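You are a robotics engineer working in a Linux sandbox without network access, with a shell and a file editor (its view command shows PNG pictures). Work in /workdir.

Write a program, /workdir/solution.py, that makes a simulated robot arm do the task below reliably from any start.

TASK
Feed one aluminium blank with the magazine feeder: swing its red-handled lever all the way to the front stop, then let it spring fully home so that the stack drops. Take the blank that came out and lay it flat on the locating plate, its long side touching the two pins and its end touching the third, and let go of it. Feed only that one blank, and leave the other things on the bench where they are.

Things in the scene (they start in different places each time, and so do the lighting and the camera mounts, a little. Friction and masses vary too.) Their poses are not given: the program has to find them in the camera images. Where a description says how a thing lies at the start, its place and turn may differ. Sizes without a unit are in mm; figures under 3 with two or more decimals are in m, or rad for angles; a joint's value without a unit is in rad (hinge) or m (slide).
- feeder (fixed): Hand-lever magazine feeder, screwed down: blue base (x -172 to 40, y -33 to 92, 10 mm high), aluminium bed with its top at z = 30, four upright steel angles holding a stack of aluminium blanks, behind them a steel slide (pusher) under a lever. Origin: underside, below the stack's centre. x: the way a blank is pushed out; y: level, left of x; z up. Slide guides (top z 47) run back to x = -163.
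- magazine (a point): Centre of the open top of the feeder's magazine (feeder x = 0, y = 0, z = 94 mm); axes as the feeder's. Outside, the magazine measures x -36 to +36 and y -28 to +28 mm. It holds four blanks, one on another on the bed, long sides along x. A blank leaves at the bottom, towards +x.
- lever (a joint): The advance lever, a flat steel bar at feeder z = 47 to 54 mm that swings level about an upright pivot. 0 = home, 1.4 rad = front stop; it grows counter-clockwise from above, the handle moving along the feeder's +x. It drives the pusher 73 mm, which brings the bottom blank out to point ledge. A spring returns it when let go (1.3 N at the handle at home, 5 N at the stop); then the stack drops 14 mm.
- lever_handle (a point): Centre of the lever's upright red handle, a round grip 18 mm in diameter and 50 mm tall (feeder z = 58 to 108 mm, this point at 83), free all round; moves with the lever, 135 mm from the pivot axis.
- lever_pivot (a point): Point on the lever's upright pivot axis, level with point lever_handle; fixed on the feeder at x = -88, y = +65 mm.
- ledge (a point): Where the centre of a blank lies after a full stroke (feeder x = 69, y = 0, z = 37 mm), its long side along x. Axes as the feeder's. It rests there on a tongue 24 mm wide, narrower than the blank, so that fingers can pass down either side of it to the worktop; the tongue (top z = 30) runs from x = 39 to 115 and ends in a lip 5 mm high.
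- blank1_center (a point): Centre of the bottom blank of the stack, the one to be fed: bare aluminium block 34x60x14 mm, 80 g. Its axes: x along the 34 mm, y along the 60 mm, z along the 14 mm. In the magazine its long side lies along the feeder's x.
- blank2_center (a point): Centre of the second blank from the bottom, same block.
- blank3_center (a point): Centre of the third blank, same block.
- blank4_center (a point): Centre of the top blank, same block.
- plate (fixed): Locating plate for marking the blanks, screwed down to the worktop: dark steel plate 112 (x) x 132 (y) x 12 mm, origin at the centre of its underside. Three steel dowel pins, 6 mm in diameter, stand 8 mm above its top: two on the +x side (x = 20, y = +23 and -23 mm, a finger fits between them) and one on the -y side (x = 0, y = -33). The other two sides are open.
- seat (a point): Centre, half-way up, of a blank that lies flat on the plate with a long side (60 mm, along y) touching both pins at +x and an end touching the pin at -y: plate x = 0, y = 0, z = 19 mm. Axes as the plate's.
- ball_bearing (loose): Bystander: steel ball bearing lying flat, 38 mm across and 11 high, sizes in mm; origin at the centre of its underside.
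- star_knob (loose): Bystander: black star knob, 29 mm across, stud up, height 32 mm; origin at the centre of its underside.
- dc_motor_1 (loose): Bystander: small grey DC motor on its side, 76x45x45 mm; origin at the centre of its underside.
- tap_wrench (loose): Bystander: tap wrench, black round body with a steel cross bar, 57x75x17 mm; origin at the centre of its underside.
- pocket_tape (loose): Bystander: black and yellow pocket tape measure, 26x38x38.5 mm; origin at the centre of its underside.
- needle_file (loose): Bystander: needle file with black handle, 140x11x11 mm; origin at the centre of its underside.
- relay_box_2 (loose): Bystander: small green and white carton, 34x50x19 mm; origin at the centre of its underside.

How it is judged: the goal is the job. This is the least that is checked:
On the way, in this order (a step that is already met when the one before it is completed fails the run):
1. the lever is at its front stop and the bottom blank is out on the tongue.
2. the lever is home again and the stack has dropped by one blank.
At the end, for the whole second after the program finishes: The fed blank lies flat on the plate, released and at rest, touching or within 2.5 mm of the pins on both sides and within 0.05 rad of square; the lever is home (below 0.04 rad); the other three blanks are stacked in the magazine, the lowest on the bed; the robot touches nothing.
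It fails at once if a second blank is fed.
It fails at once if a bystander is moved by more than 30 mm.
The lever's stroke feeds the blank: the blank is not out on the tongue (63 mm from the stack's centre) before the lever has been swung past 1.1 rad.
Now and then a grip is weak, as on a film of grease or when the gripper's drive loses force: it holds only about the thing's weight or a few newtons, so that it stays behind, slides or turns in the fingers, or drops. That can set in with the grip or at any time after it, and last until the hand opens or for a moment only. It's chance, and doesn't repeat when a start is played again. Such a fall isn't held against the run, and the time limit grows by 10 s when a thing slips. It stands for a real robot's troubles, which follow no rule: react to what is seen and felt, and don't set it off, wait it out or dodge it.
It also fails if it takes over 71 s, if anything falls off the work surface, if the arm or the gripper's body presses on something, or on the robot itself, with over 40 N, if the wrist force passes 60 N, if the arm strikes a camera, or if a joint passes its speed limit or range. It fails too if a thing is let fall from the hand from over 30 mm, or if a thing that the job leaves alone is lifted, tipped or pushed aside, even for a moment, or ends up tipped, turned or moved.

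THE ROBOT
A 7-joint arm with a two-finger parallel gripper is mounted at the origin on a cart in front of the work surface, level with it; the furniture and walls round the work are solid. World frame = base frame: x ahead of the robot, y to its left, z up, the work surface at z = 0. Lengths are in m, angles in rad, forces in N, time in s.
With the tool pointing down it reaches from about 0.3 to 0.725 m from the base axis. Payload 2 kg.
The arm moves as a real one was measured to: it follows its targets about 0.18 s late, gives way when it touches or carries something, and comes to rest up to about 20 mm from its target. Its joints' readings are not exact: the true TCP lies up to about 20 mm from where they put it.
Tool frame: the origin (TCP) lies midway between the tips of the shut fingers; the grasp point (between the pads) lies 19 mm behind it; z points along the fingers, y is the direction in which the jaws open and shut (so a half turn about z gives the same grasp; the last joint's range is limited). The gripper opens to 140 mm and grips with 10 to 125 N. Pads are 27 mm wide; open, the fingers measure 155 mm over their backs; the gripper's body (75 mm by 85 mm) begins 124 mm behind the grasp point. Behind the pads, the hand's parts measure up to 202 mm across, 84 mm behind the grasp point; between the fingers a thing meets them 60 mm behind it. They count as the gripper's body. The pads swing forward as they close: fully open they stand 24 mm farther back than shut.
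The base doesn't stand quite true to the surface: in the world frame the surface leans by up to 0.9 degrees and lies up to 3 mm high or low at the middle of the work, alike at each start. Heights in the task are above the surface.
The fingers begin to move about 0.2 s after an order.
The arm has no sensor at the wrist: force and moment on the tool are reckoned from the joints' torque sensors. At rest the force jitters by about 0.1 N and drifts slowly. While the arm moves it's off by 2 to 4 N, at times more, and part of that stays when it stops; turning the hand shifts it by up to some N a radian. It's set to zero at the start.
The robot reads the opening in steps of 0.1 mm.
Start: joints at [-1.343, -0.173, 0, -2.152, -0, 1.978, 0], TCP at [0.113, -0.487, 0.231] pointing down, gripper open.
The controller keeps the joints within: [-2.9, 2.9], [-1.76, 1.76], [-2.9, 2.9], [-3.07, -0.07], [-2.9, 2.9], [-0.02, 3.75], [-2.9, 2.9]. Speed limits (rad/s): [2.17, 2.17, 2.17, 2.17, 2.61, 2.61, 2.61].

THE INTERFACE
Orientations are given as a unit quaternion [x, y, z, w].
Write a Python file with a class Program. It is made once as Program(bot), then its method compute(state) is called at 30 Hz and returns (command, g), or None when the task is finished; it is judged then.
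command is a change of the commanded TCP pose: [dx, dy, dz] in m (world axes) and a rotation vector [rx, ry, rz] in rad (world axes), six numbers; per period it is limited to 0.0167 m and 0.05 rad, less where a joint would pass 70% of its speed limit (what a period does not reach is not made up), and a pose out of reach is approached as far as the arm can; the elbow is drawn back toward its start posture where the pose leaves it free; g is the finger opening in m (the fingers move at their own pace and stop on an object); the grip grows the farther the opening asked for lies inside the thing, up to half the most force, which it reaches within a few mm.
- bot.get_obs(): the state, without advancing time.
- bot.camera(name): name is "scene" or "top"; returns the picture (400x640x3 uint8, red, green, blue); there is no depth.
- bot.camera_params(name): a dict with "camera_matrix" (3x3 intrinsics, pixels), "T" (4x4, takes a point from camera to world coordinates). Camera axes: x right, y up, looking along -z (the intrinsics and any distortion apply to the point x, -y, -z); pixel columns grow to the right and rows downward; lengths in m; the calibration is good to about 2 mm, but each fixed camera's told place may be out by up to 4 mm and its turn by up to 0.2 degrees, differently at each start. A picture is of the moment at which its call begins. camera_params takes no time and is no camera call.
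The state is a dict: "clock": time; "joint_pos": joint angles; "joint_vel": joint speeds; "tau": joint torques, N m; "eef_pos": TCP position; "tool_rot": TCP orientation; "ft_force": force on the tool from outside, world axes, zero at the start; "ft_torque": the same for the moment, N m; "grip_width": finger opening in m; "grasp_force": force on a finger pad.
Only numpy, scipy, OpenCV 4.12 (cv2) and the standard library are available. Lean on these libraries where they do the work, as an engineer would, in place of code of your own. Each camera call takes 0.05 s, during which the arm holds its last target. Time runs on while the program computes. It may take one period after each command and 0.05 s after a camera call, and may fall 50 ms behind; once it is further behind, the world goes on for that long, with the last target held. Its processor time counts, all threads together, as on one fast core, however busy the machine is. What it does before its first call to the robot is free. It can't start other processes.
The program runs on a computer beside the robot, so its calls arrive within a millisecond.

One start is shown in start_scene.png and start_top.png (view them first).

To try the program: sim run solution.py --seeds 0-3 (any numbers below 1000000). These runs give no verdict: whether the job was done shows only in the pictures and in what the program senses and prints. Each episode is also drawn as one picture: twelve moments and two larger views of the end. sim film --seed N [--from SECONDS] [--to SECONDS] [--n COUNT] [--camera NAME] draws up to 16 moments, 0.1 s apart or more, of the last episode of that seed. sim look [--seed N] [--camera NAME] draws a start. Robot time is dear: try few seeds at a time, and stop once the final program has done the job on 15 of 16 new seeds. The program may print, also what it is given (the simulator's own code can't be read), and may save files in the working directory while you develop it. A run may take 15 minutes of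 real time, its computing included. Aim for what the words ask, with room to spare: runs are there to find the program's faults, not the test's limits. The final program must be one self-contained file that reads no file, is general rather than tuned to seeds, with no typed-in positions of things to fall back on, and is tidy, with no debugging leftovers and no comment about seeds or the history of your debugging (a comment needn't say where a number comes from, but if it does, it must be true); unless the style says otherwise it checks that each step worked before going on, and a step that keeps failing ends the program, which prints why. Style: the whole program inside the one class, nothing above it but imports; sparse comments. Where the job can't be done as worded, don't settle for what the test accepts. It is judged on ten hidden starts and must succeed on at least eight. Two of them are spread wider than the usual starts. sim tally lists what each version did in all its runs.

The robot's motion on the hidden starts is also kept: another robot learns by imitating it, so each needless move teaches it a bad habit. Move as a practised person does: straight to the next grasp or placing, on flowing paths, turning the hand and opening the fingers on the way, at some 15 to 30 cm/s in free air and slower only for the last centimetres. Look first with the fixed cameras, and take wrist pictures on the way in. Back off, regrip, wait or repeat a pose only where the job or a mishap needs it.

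View /workdir/start_scene.png

View /workdir/start_top.png

```bash
cd /workdir; ls -la; sim --help; sim run --help; sim look --help; sim film --help; nproc; python3 -c "import cv2,scipy,numpy;print(cv2.__version__,scipy.__version__,numpy.__version__)"; python3 -c "import matplotlib"
```

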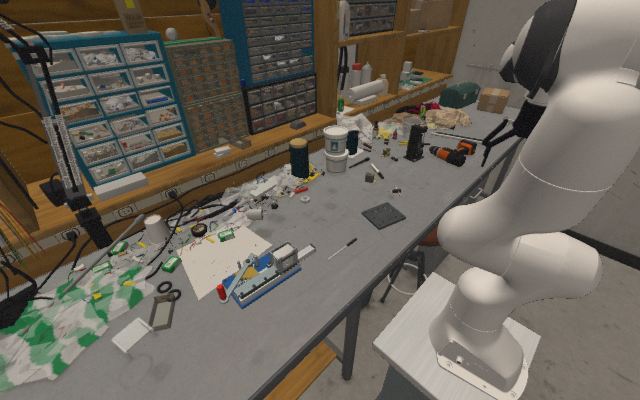

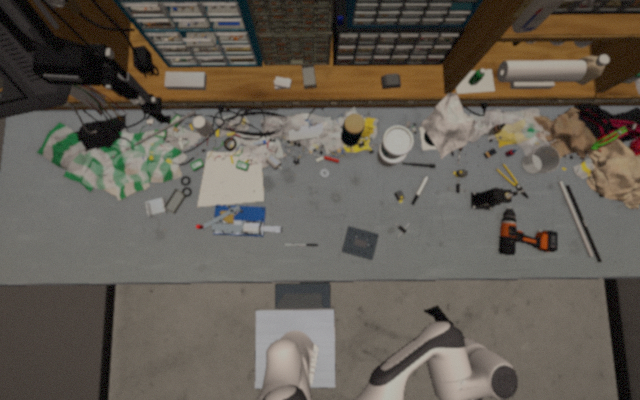

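```text
total 864
drwxr-xr-x  3 agent agent   4096 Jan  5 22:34 .
drwxr-xr-x 23 root  root    4096 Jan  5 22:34 ..
drwxr-xr-x  2 agent agent   4096 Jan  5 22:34 pics
-rw-r--r--  1 agent agent 446625 Jan  1  1970 start_scene.png
-rw-r--r--  1 agent agent 420751 Jan  1  1970 start_top.png
usage: sim [-h] {run,look,film,tally} ...

positional arguments:
  {run,look,film,tally}

options:
  -h, --help            show this help message and exit
usage: sim run [-h] [--seeds SEEDS] [--film] program

positional arguments:
  program

options:
  -h, --help     show this help message and exit
  --seeds SEEDS
  --film
usage: sim look [-h] [--seed SEED] [--camera CAMERA]

options:
  -h, --help       show this help message and exit
  --seed SEED
  --camera CAMERA
usage: sim film [-h] [--seed SEED] [--from START] [--to STOP] [--n N]
                [--camera CAMERA]

options:
  -h, --help       show this help message and exit
  --seed SEED
  --from START
  --to STOP
  --n N
  --camera CAMERA
4
4.12.0 1.16.1 2.3.5
Traceback (most recent call last):
  File "<string>", line 1, in <module>
    import matplotlib
ModuleNotFoundError: No module named 'matplotlib'
```

```bash
cd /workdir; mkdir -p d; cat > grab.py <<'E'
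import numpy as np, pickle, time, os
class Program:
    def __init__(s,bot):
        s.bot=bot
    def compute(s,st):
        b=s.bot
        d={n:([b.camera(n) for _ in range(4)],b.camera_params(n)) for n in('scene','top')}
        d['st']=st
        k=len(os.listdir('d'))
        import hashlib
        h=hashlib.md5(np.array(d['top'][1]['T']).tobytes()).hexdigest()[:6]
        pickle.dump(d,open(f'd/{h}.pkl','wb'))
        print('H',h)
        if k<1: print(st,d['top'][1],d['scene'][1])
        return None
E
time sim run grab.py --seeds 0-11; ls d pics
```

```text
seed 0: ran (1.7 s)
  peaks (forces smoothed over 0.04 s; joint_speed as a share of its limit): {'wrist_N': 0.07, 'joint_speed': 0.0}
  printed:
    H 8ccf31
seed 1: ran (1.7 s)
  peaks (forces smoothed over 0.04 s; joint_speed as a share of its limit): {'wrist_N': 0.07, 'joint_speed': 0.0}
  printed:
    H 699124
    {'clock': 0.0, 'joint_pos': array([-1.34299942e+00, -1.67538508e-01,  5.42816018e-07, -2.15107635e+00,
            6.40964608e-07,  1.97852021e+00, -1.10424994e-06]), 'joint_vel': array([-0.00300492, -0.00034121,  0.00362666,  0.00289111,  0.00229051,
            0.00246672,  0.00141059]), 'tau': array([ -0.23080418, -26.39206921,  -0.46326382,  24.29820016,
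             0.64986793,   2.6479134 ,  -0.02687839]), 'eef_pos': array([ 0.1128564 , -0.48682431,  0.22857079]), 'tool_rot': array([ 0.78288745, -0.62215829, -0.00196397, -0.00156108]), 'ft_force': array([0., 0., 0.]), 'ft_torque': array([ 0.0020677 , -0.00473081,  0.00139966]), 'grasp_force': 0.0, 'grip_width': 0.139932} {'camera_matrix': array([[336.02448641,   0.        , 317.30874145],
           [  0.        , 336.02448641, 201.84909128],
           [  0.        ,   0.        ,   1.        ]]), 'T': array([[-1.92935127e-02,  9.92475279e-01, -1.20915591e-01,
             3.93866687e-01],
           [-9.99813844e-01, -1.91752218e-02,  2.14188664e-03,
            -8.57975055e-02],
           [-1.92813729e-04,  1.20934406e-01,  9.92660482e-01,
             1.38273334e+00],
           [ 0.00000000e+00,  0.00000000e+00,  0.00000000e+00,
             1.00000000e+00]])} {'camera_matrix': array([[283.6823447 ,   0.        , 321.6340271 ],
           [  0.        , 283.6823447 , 199.63351373],
           [  0.        ,   0.        ,   1.        ]]), 'T': array([[-0.68533498,  0.43587201, -0.58337942, -0.00944139],
           [-0.72810329, -0.42495141,  0.53784933,  0.48673219],
           [-0.01347444,  0.79336744,  0.60859391,  0.70694998],
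           [ 0.        ,  0.        ,  0.        ,  1.        ]])}
seed 2: ran (1.7 s)
  peaks (forces smoothed over 0.04 s; joint_speed as a share of its limit): {'wrist_N': 0.07, 'joint_speed': 0.0}
  printed:
    H 4e52ee
seed 3: ran (1.7 s)
  peaks (forces smoothed over 0.04 s; joint_speed as a share of its limit): {'wrist_N': 0.07, 'joint_speed': 0.0}
  printed:
    H 12d5af
seed 4: ran (1.7 s)
  peaks (forces smoothed over 0.04 s; joint_speed as a share of its limit): {'wrist_N': 0.07, 'joint_speed': 0.0}
  printed:
    H c82246
seed 5: ran (1.7 s)
  peaks (forces smoothed over 0.04 s; joint_speed as a share of its limit): {'wrist_N': 0.07, 'joint_speed': 0.0}
  printed:
    H c6cd97
seed 6: ran (1.7 s)
  peaks (forces smoothed over 0.04 s; joint_speed as a share of its limit): {'wrist_N': 0.07, 'joint_speed': 0.0}
  printed:
    H 79cb72
seed 7: ran (1.7 s)
  peaks (forces smoothed over 0.04 s; joint_speed as a share of its limit): {'wrist_N': 0.07, 'joint_speed': 0.0}
  printed:
    H 88ba81
seed 8: ran (1.7 s)
  peaks (forces smoothed over 0.04 s; joint_speed as a share of its limit): {'wrist_N': 0.07, 'joint_speed': 0.0}
  printed:
    H f45199
seed 9: ran (1.7 s)
  peaks (forces smoothed over 0.04 s; joint_speed as a share of its limit): {'wrist_N': 0.07, 'joint_speed': 0.0}
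  printed:
    H 17f493
seed 10: ran (1.7 s)
  peaks (forces smoothed over 0.04 s; joint_speed as a share of its limit): {'wrist_N': 0.07, 'joint_speed': 0.0}
  printed:
    H 172bd1
seed 11: ran (1.7 s)
  peaks (forces smoothed over 0.04 s; joint_speed as a share of its limit): {'wrist_N': 0.07, 'joint_speed': 0.0}
  printed:
    H 451935
12 run
d:
12d5af.pkl
172bd1.pkl
17f493.pkl
451935.pkl
4e52ee.pkl
699124.pkl
79cb72.pkl
88ba81.pkl
8ccf31.pkl
c6cd97.pkl
c82246.pkl
f45199.pkl

pics:

real	0m26.519s
user	0m0.021s
sys	0m0.004s
```

```bash
cd /workdir; i=0; for h in 8ccf31 699124 4e52ee 12d5af c82246 c6cd97 79cb72 88ba81 f45199 17f493 172bd1 451935; do mv d/$h.pkl d/s$i.pkl; i=$((i+1)); done
cat > u.py <<'E'
import numpy as np,cv2,pickle
def load(i): return pickle.load(open(f'd/s{i}.pkl','rb'))
def proj(c,P):
    T=c['T'];K=c['camera_matrix'];q=(P-T[:3,3])@T[:3,:3]*[1,-1,-1]
    return q[...,:2]/q[...,2:]*K[0,0]+K[:2,2]
def tile(L,n):
    while len(L)%n: L.append(L[0]*0)
    return np.vstack([np.hstack(L[i:i+n]) for i in range(0,len(L),n)])
def save(n,im): cv2.imwrite(n,np.clip(im,0,255).astype(np.uint8)[...,::-1])
E
cat > v.py <<'E'
from u import *
L=[];M=[]
for i in range(12):
    d=load(i)
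    L.append(cv2.resize(d['top'][0][0][110:310,140:480],None,fx=2,fy=2,interpolation=cv2.INTER_CUBIC));M.append(cv2.resize(d['scene'][0][0][140:360,150:490],None,fx=2,fy=2,interpolation=cv2.INTER_CUBIC))
    print(d['top'][1]['T'][:3,3],d['scene'][1]['T'][:3,3],d['top'][1]['camera_matrix'][0,0],d['scene'][1]['camera_matrix'][0,0],np.std(np.array(d['top'][0],float),0,ddof=1).mean(),list(d['top'][1]))
save('a.png',tile(L,3));save('b.png',tile(M,3))
E
python3 v.py
```

View /workdir/a.png

View /workdir/b.png

```text
[ 0.3915951  -0.0743689   1.38567863] [-0.02471221  0.4689588   0.70214797] 336.0244864102046 283.68234469820925 2.1023237292597075 ['camera_matrix', 'T']
[ 0.39386669 -0.08579751  1.38273334] [-0.00944139  0.48673219  0.70694998] 336.0244864102046 283.68234469820925 2.199889996005922 ['camera_matrix', 'T']
[ 0.37818701 -0.09251981  1.40921289] [-0.02881509  0.46698608  0.71268145] 336.0244864102046 283.68234469820925 2.16030995763618 ['camera_matrix', 'T']
[ 0.39370443 -0.0930437   1.40466433] [-0.01994413  0.47818623  0.71693214] 336.0244864102046 283.68234469820925 2.1499744227134747 ['camera_matrix', 'T']
[ 0.39536027 -0.08629418  1.38014214] [-0.01383803  0.49019921  0.72655123] 336.0244864102046 283.68234469820925 2.259139333429462 ['camera_matrix', 'T']
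[ 0.36789083 -0.08654447  1.41074862] [-0.02068115  0.49570672  0.70565233] 336.0244864102046 283.68234469820925 2.2688908532315115 ['camera_matrix', 'T']
[ 0.37669614 -0.10494722  1.40649132] [-0.0077883   0.4956413   0.72875955] 336.0244864102046 283.68234469820925 2.2273369734154227 ['camera_matrix', 'T']
[ 0.39512871 -0.0744841   1.37788838] [-0.03737     0.47392661  0.70164094] 336.0244864102046 283.68234469820925 2.2514960051108095 ['camera_matrix', 'T']
[ 0.36826039 -0.07880117  1.39994983] [-0.04122478  0.48471769  0.7244706 ] 336.0244864102046 283.68234469820925 2.249149377580047 ['camera_matrix', 'T']
[ 0.36347549 -0.09256741  1.40763996] [-0.02633759  0.49971835  0.70326325] 336.0244864102046 283.68234469820925 2.230390425090226 ['camera_matrix', 'T']
[ 0.3816743  -0.08945739  1.41258009] [-0.03784559  0.48830364  0.7015752 ] 336.0244864102046 283.68234469820925 2.0250387335250766 ['camera_matrix', 'T']
[ 0.37146833 -0.08817354  1.37966416] [-0.03721205  0.49203129  0.72463264] 336.0244864102046 283.68234469820925 2.222709173976163 ['camera_matrix', 'T']
```

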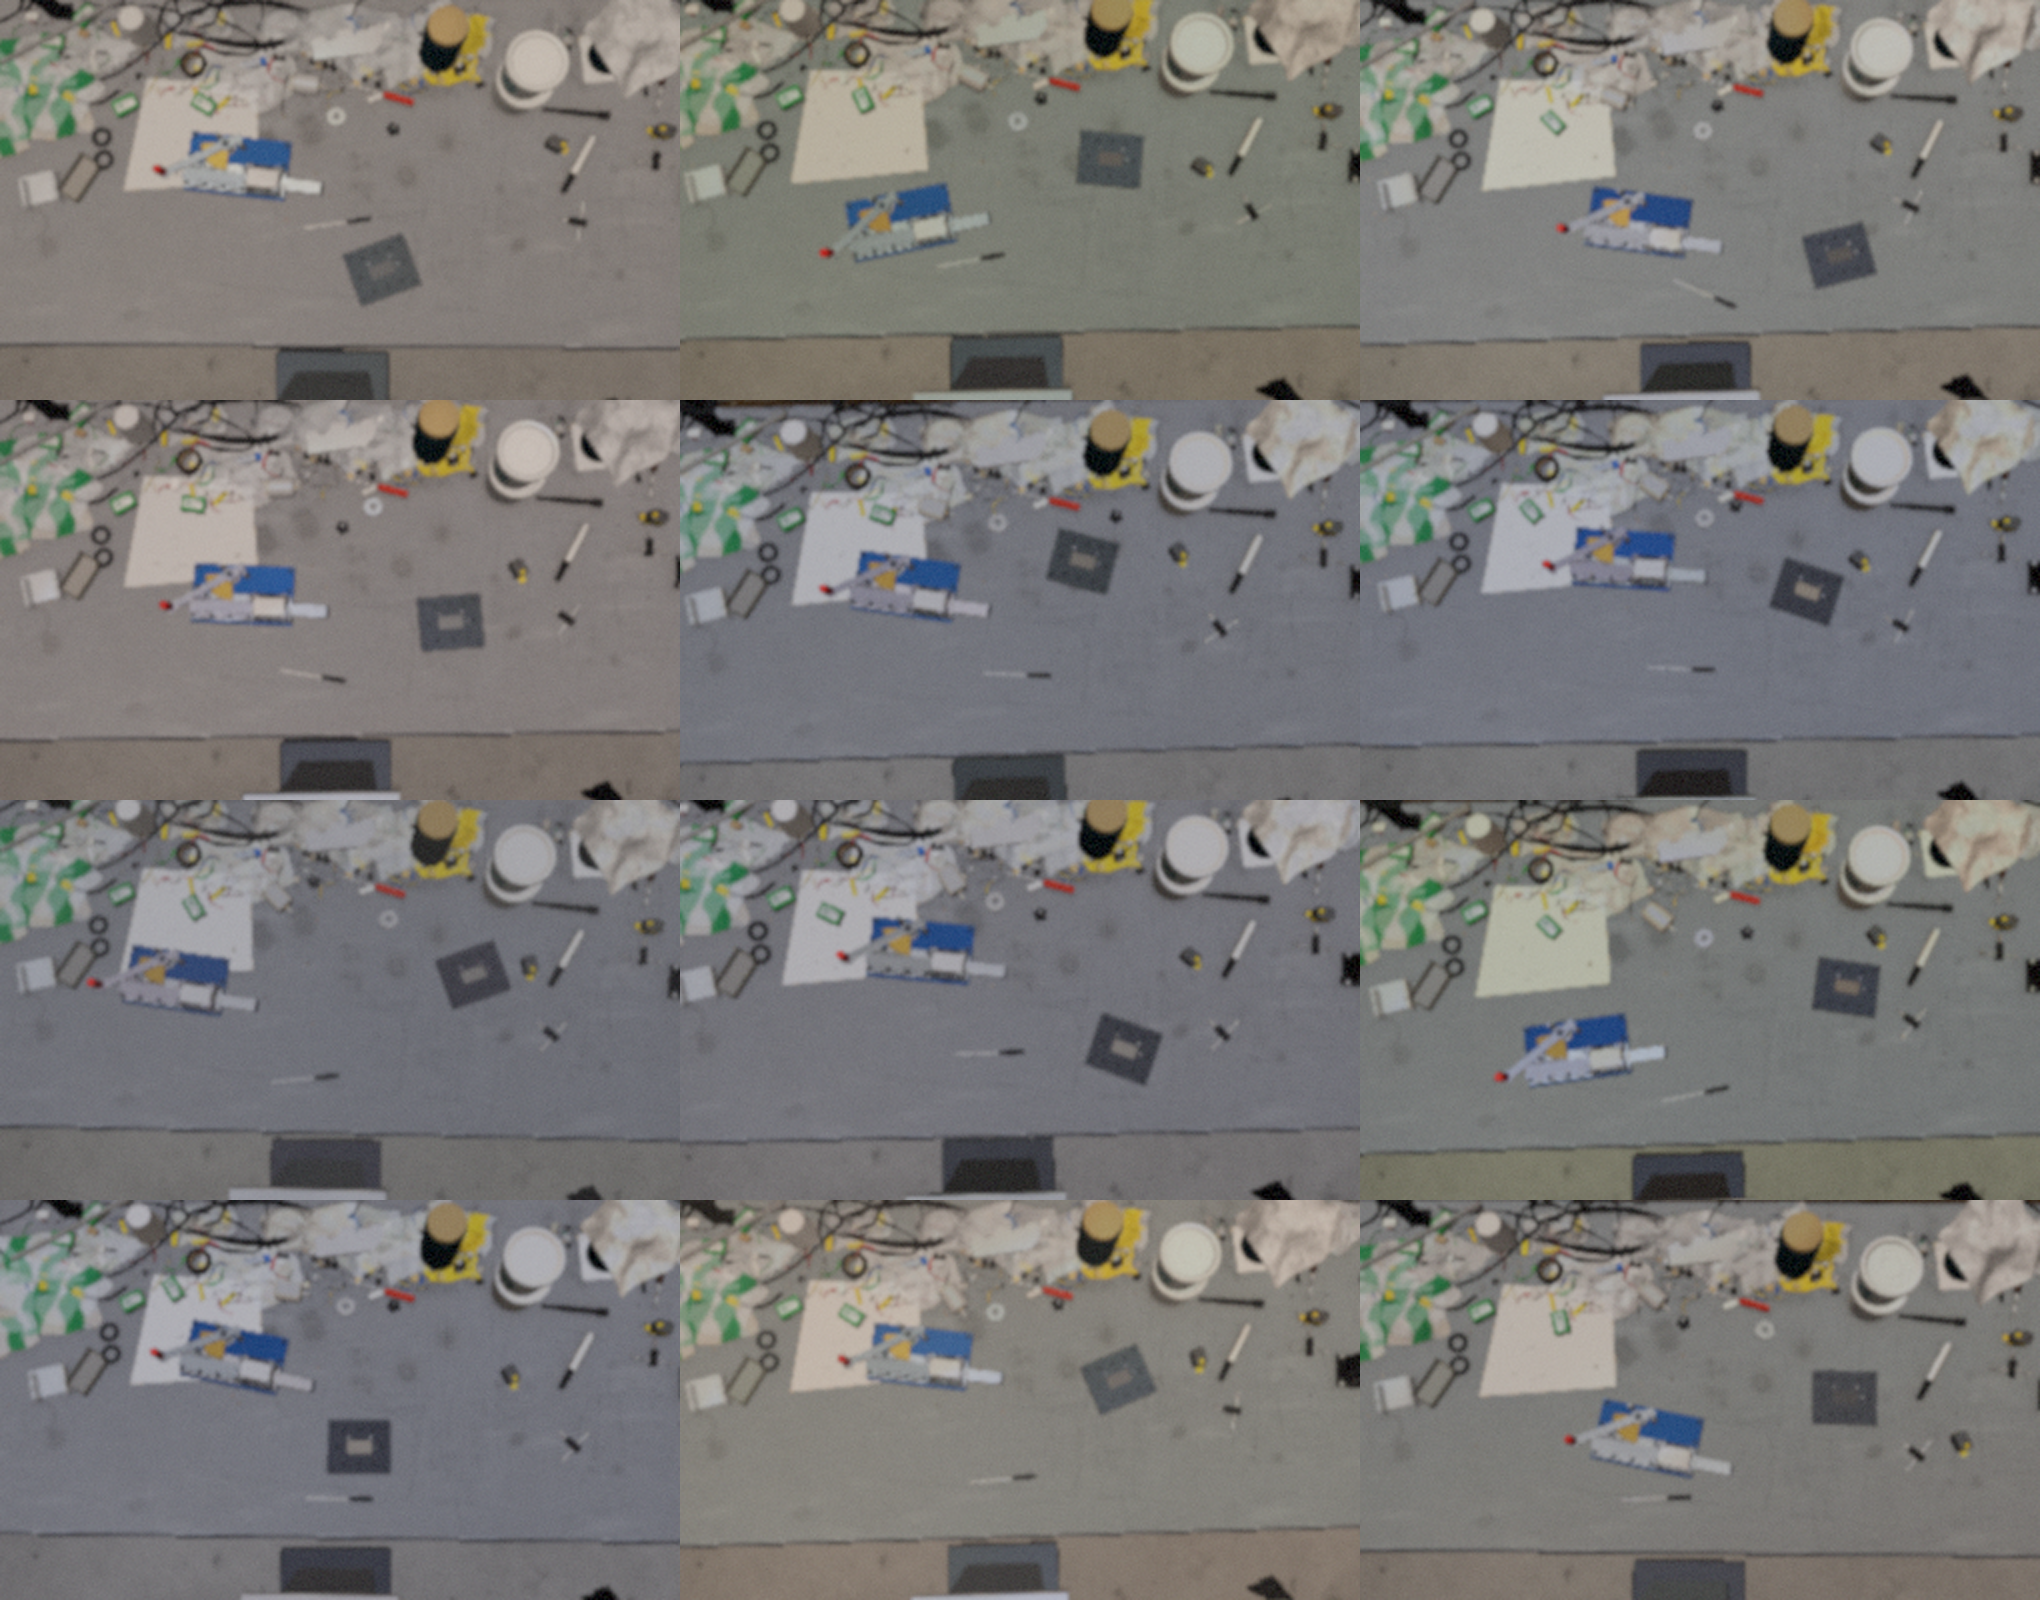

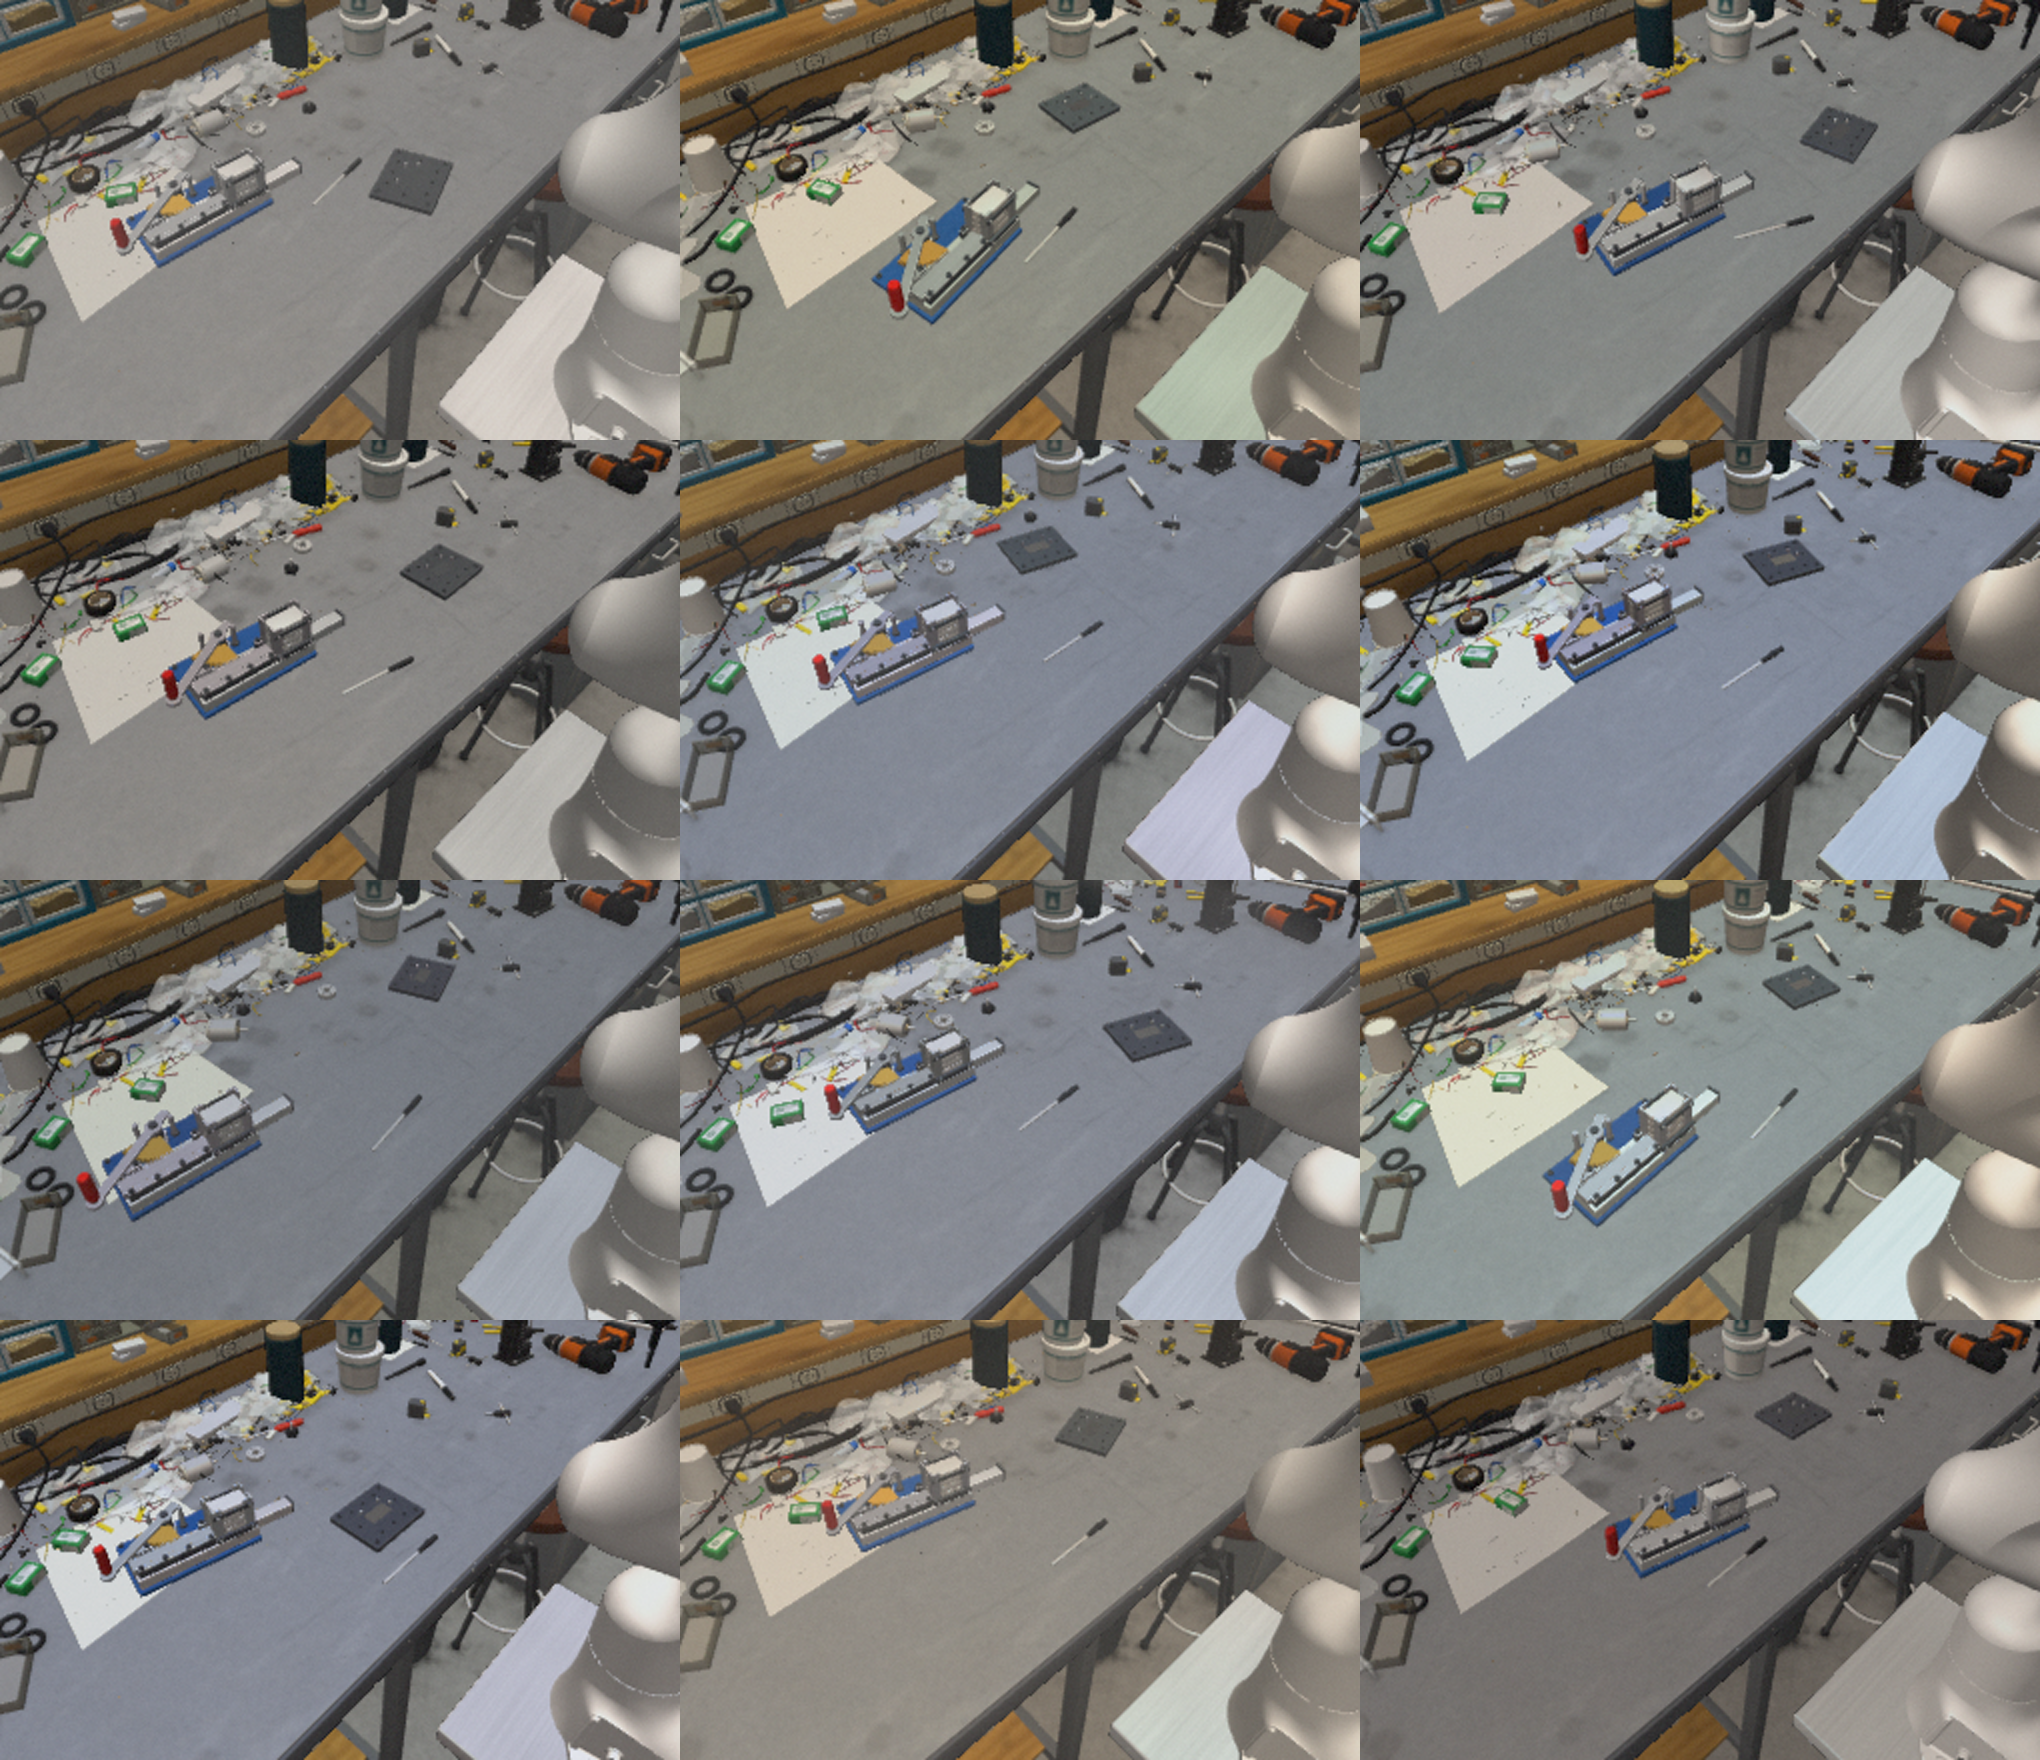

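```bash
cd /workdir; cat > v.py <<'E'
from u import *
L=[]
def crop(d,n,c,r=60,f=5):
    im=np.mean(d[n][0],0).astype(np.float32)
    return cv2.resize(cv2.getRectSubPix(im,(2*r,int(1.5*r)),c),(720,540),interpolation=cv2.INTER_CUBIC)*1.3
for i,a,b,c,e in[(8,(260,238),(270,278),(383,203),(371,193)),(6,(228,202),(245,278),(376,197),(360,190))]:
    d=load(i);L+=[crop(d,'top',a),crop(d,'scene',b),crop(d,'top',c,30),crop(d,'scene',e,30)]
save('a.png',tile(L,2))
E
python3 v.py; sim look --seed 8; ls pics
```

View /workdir/a.png

```text
picture: /workdir/pics/look_1.png
look_1.png
```

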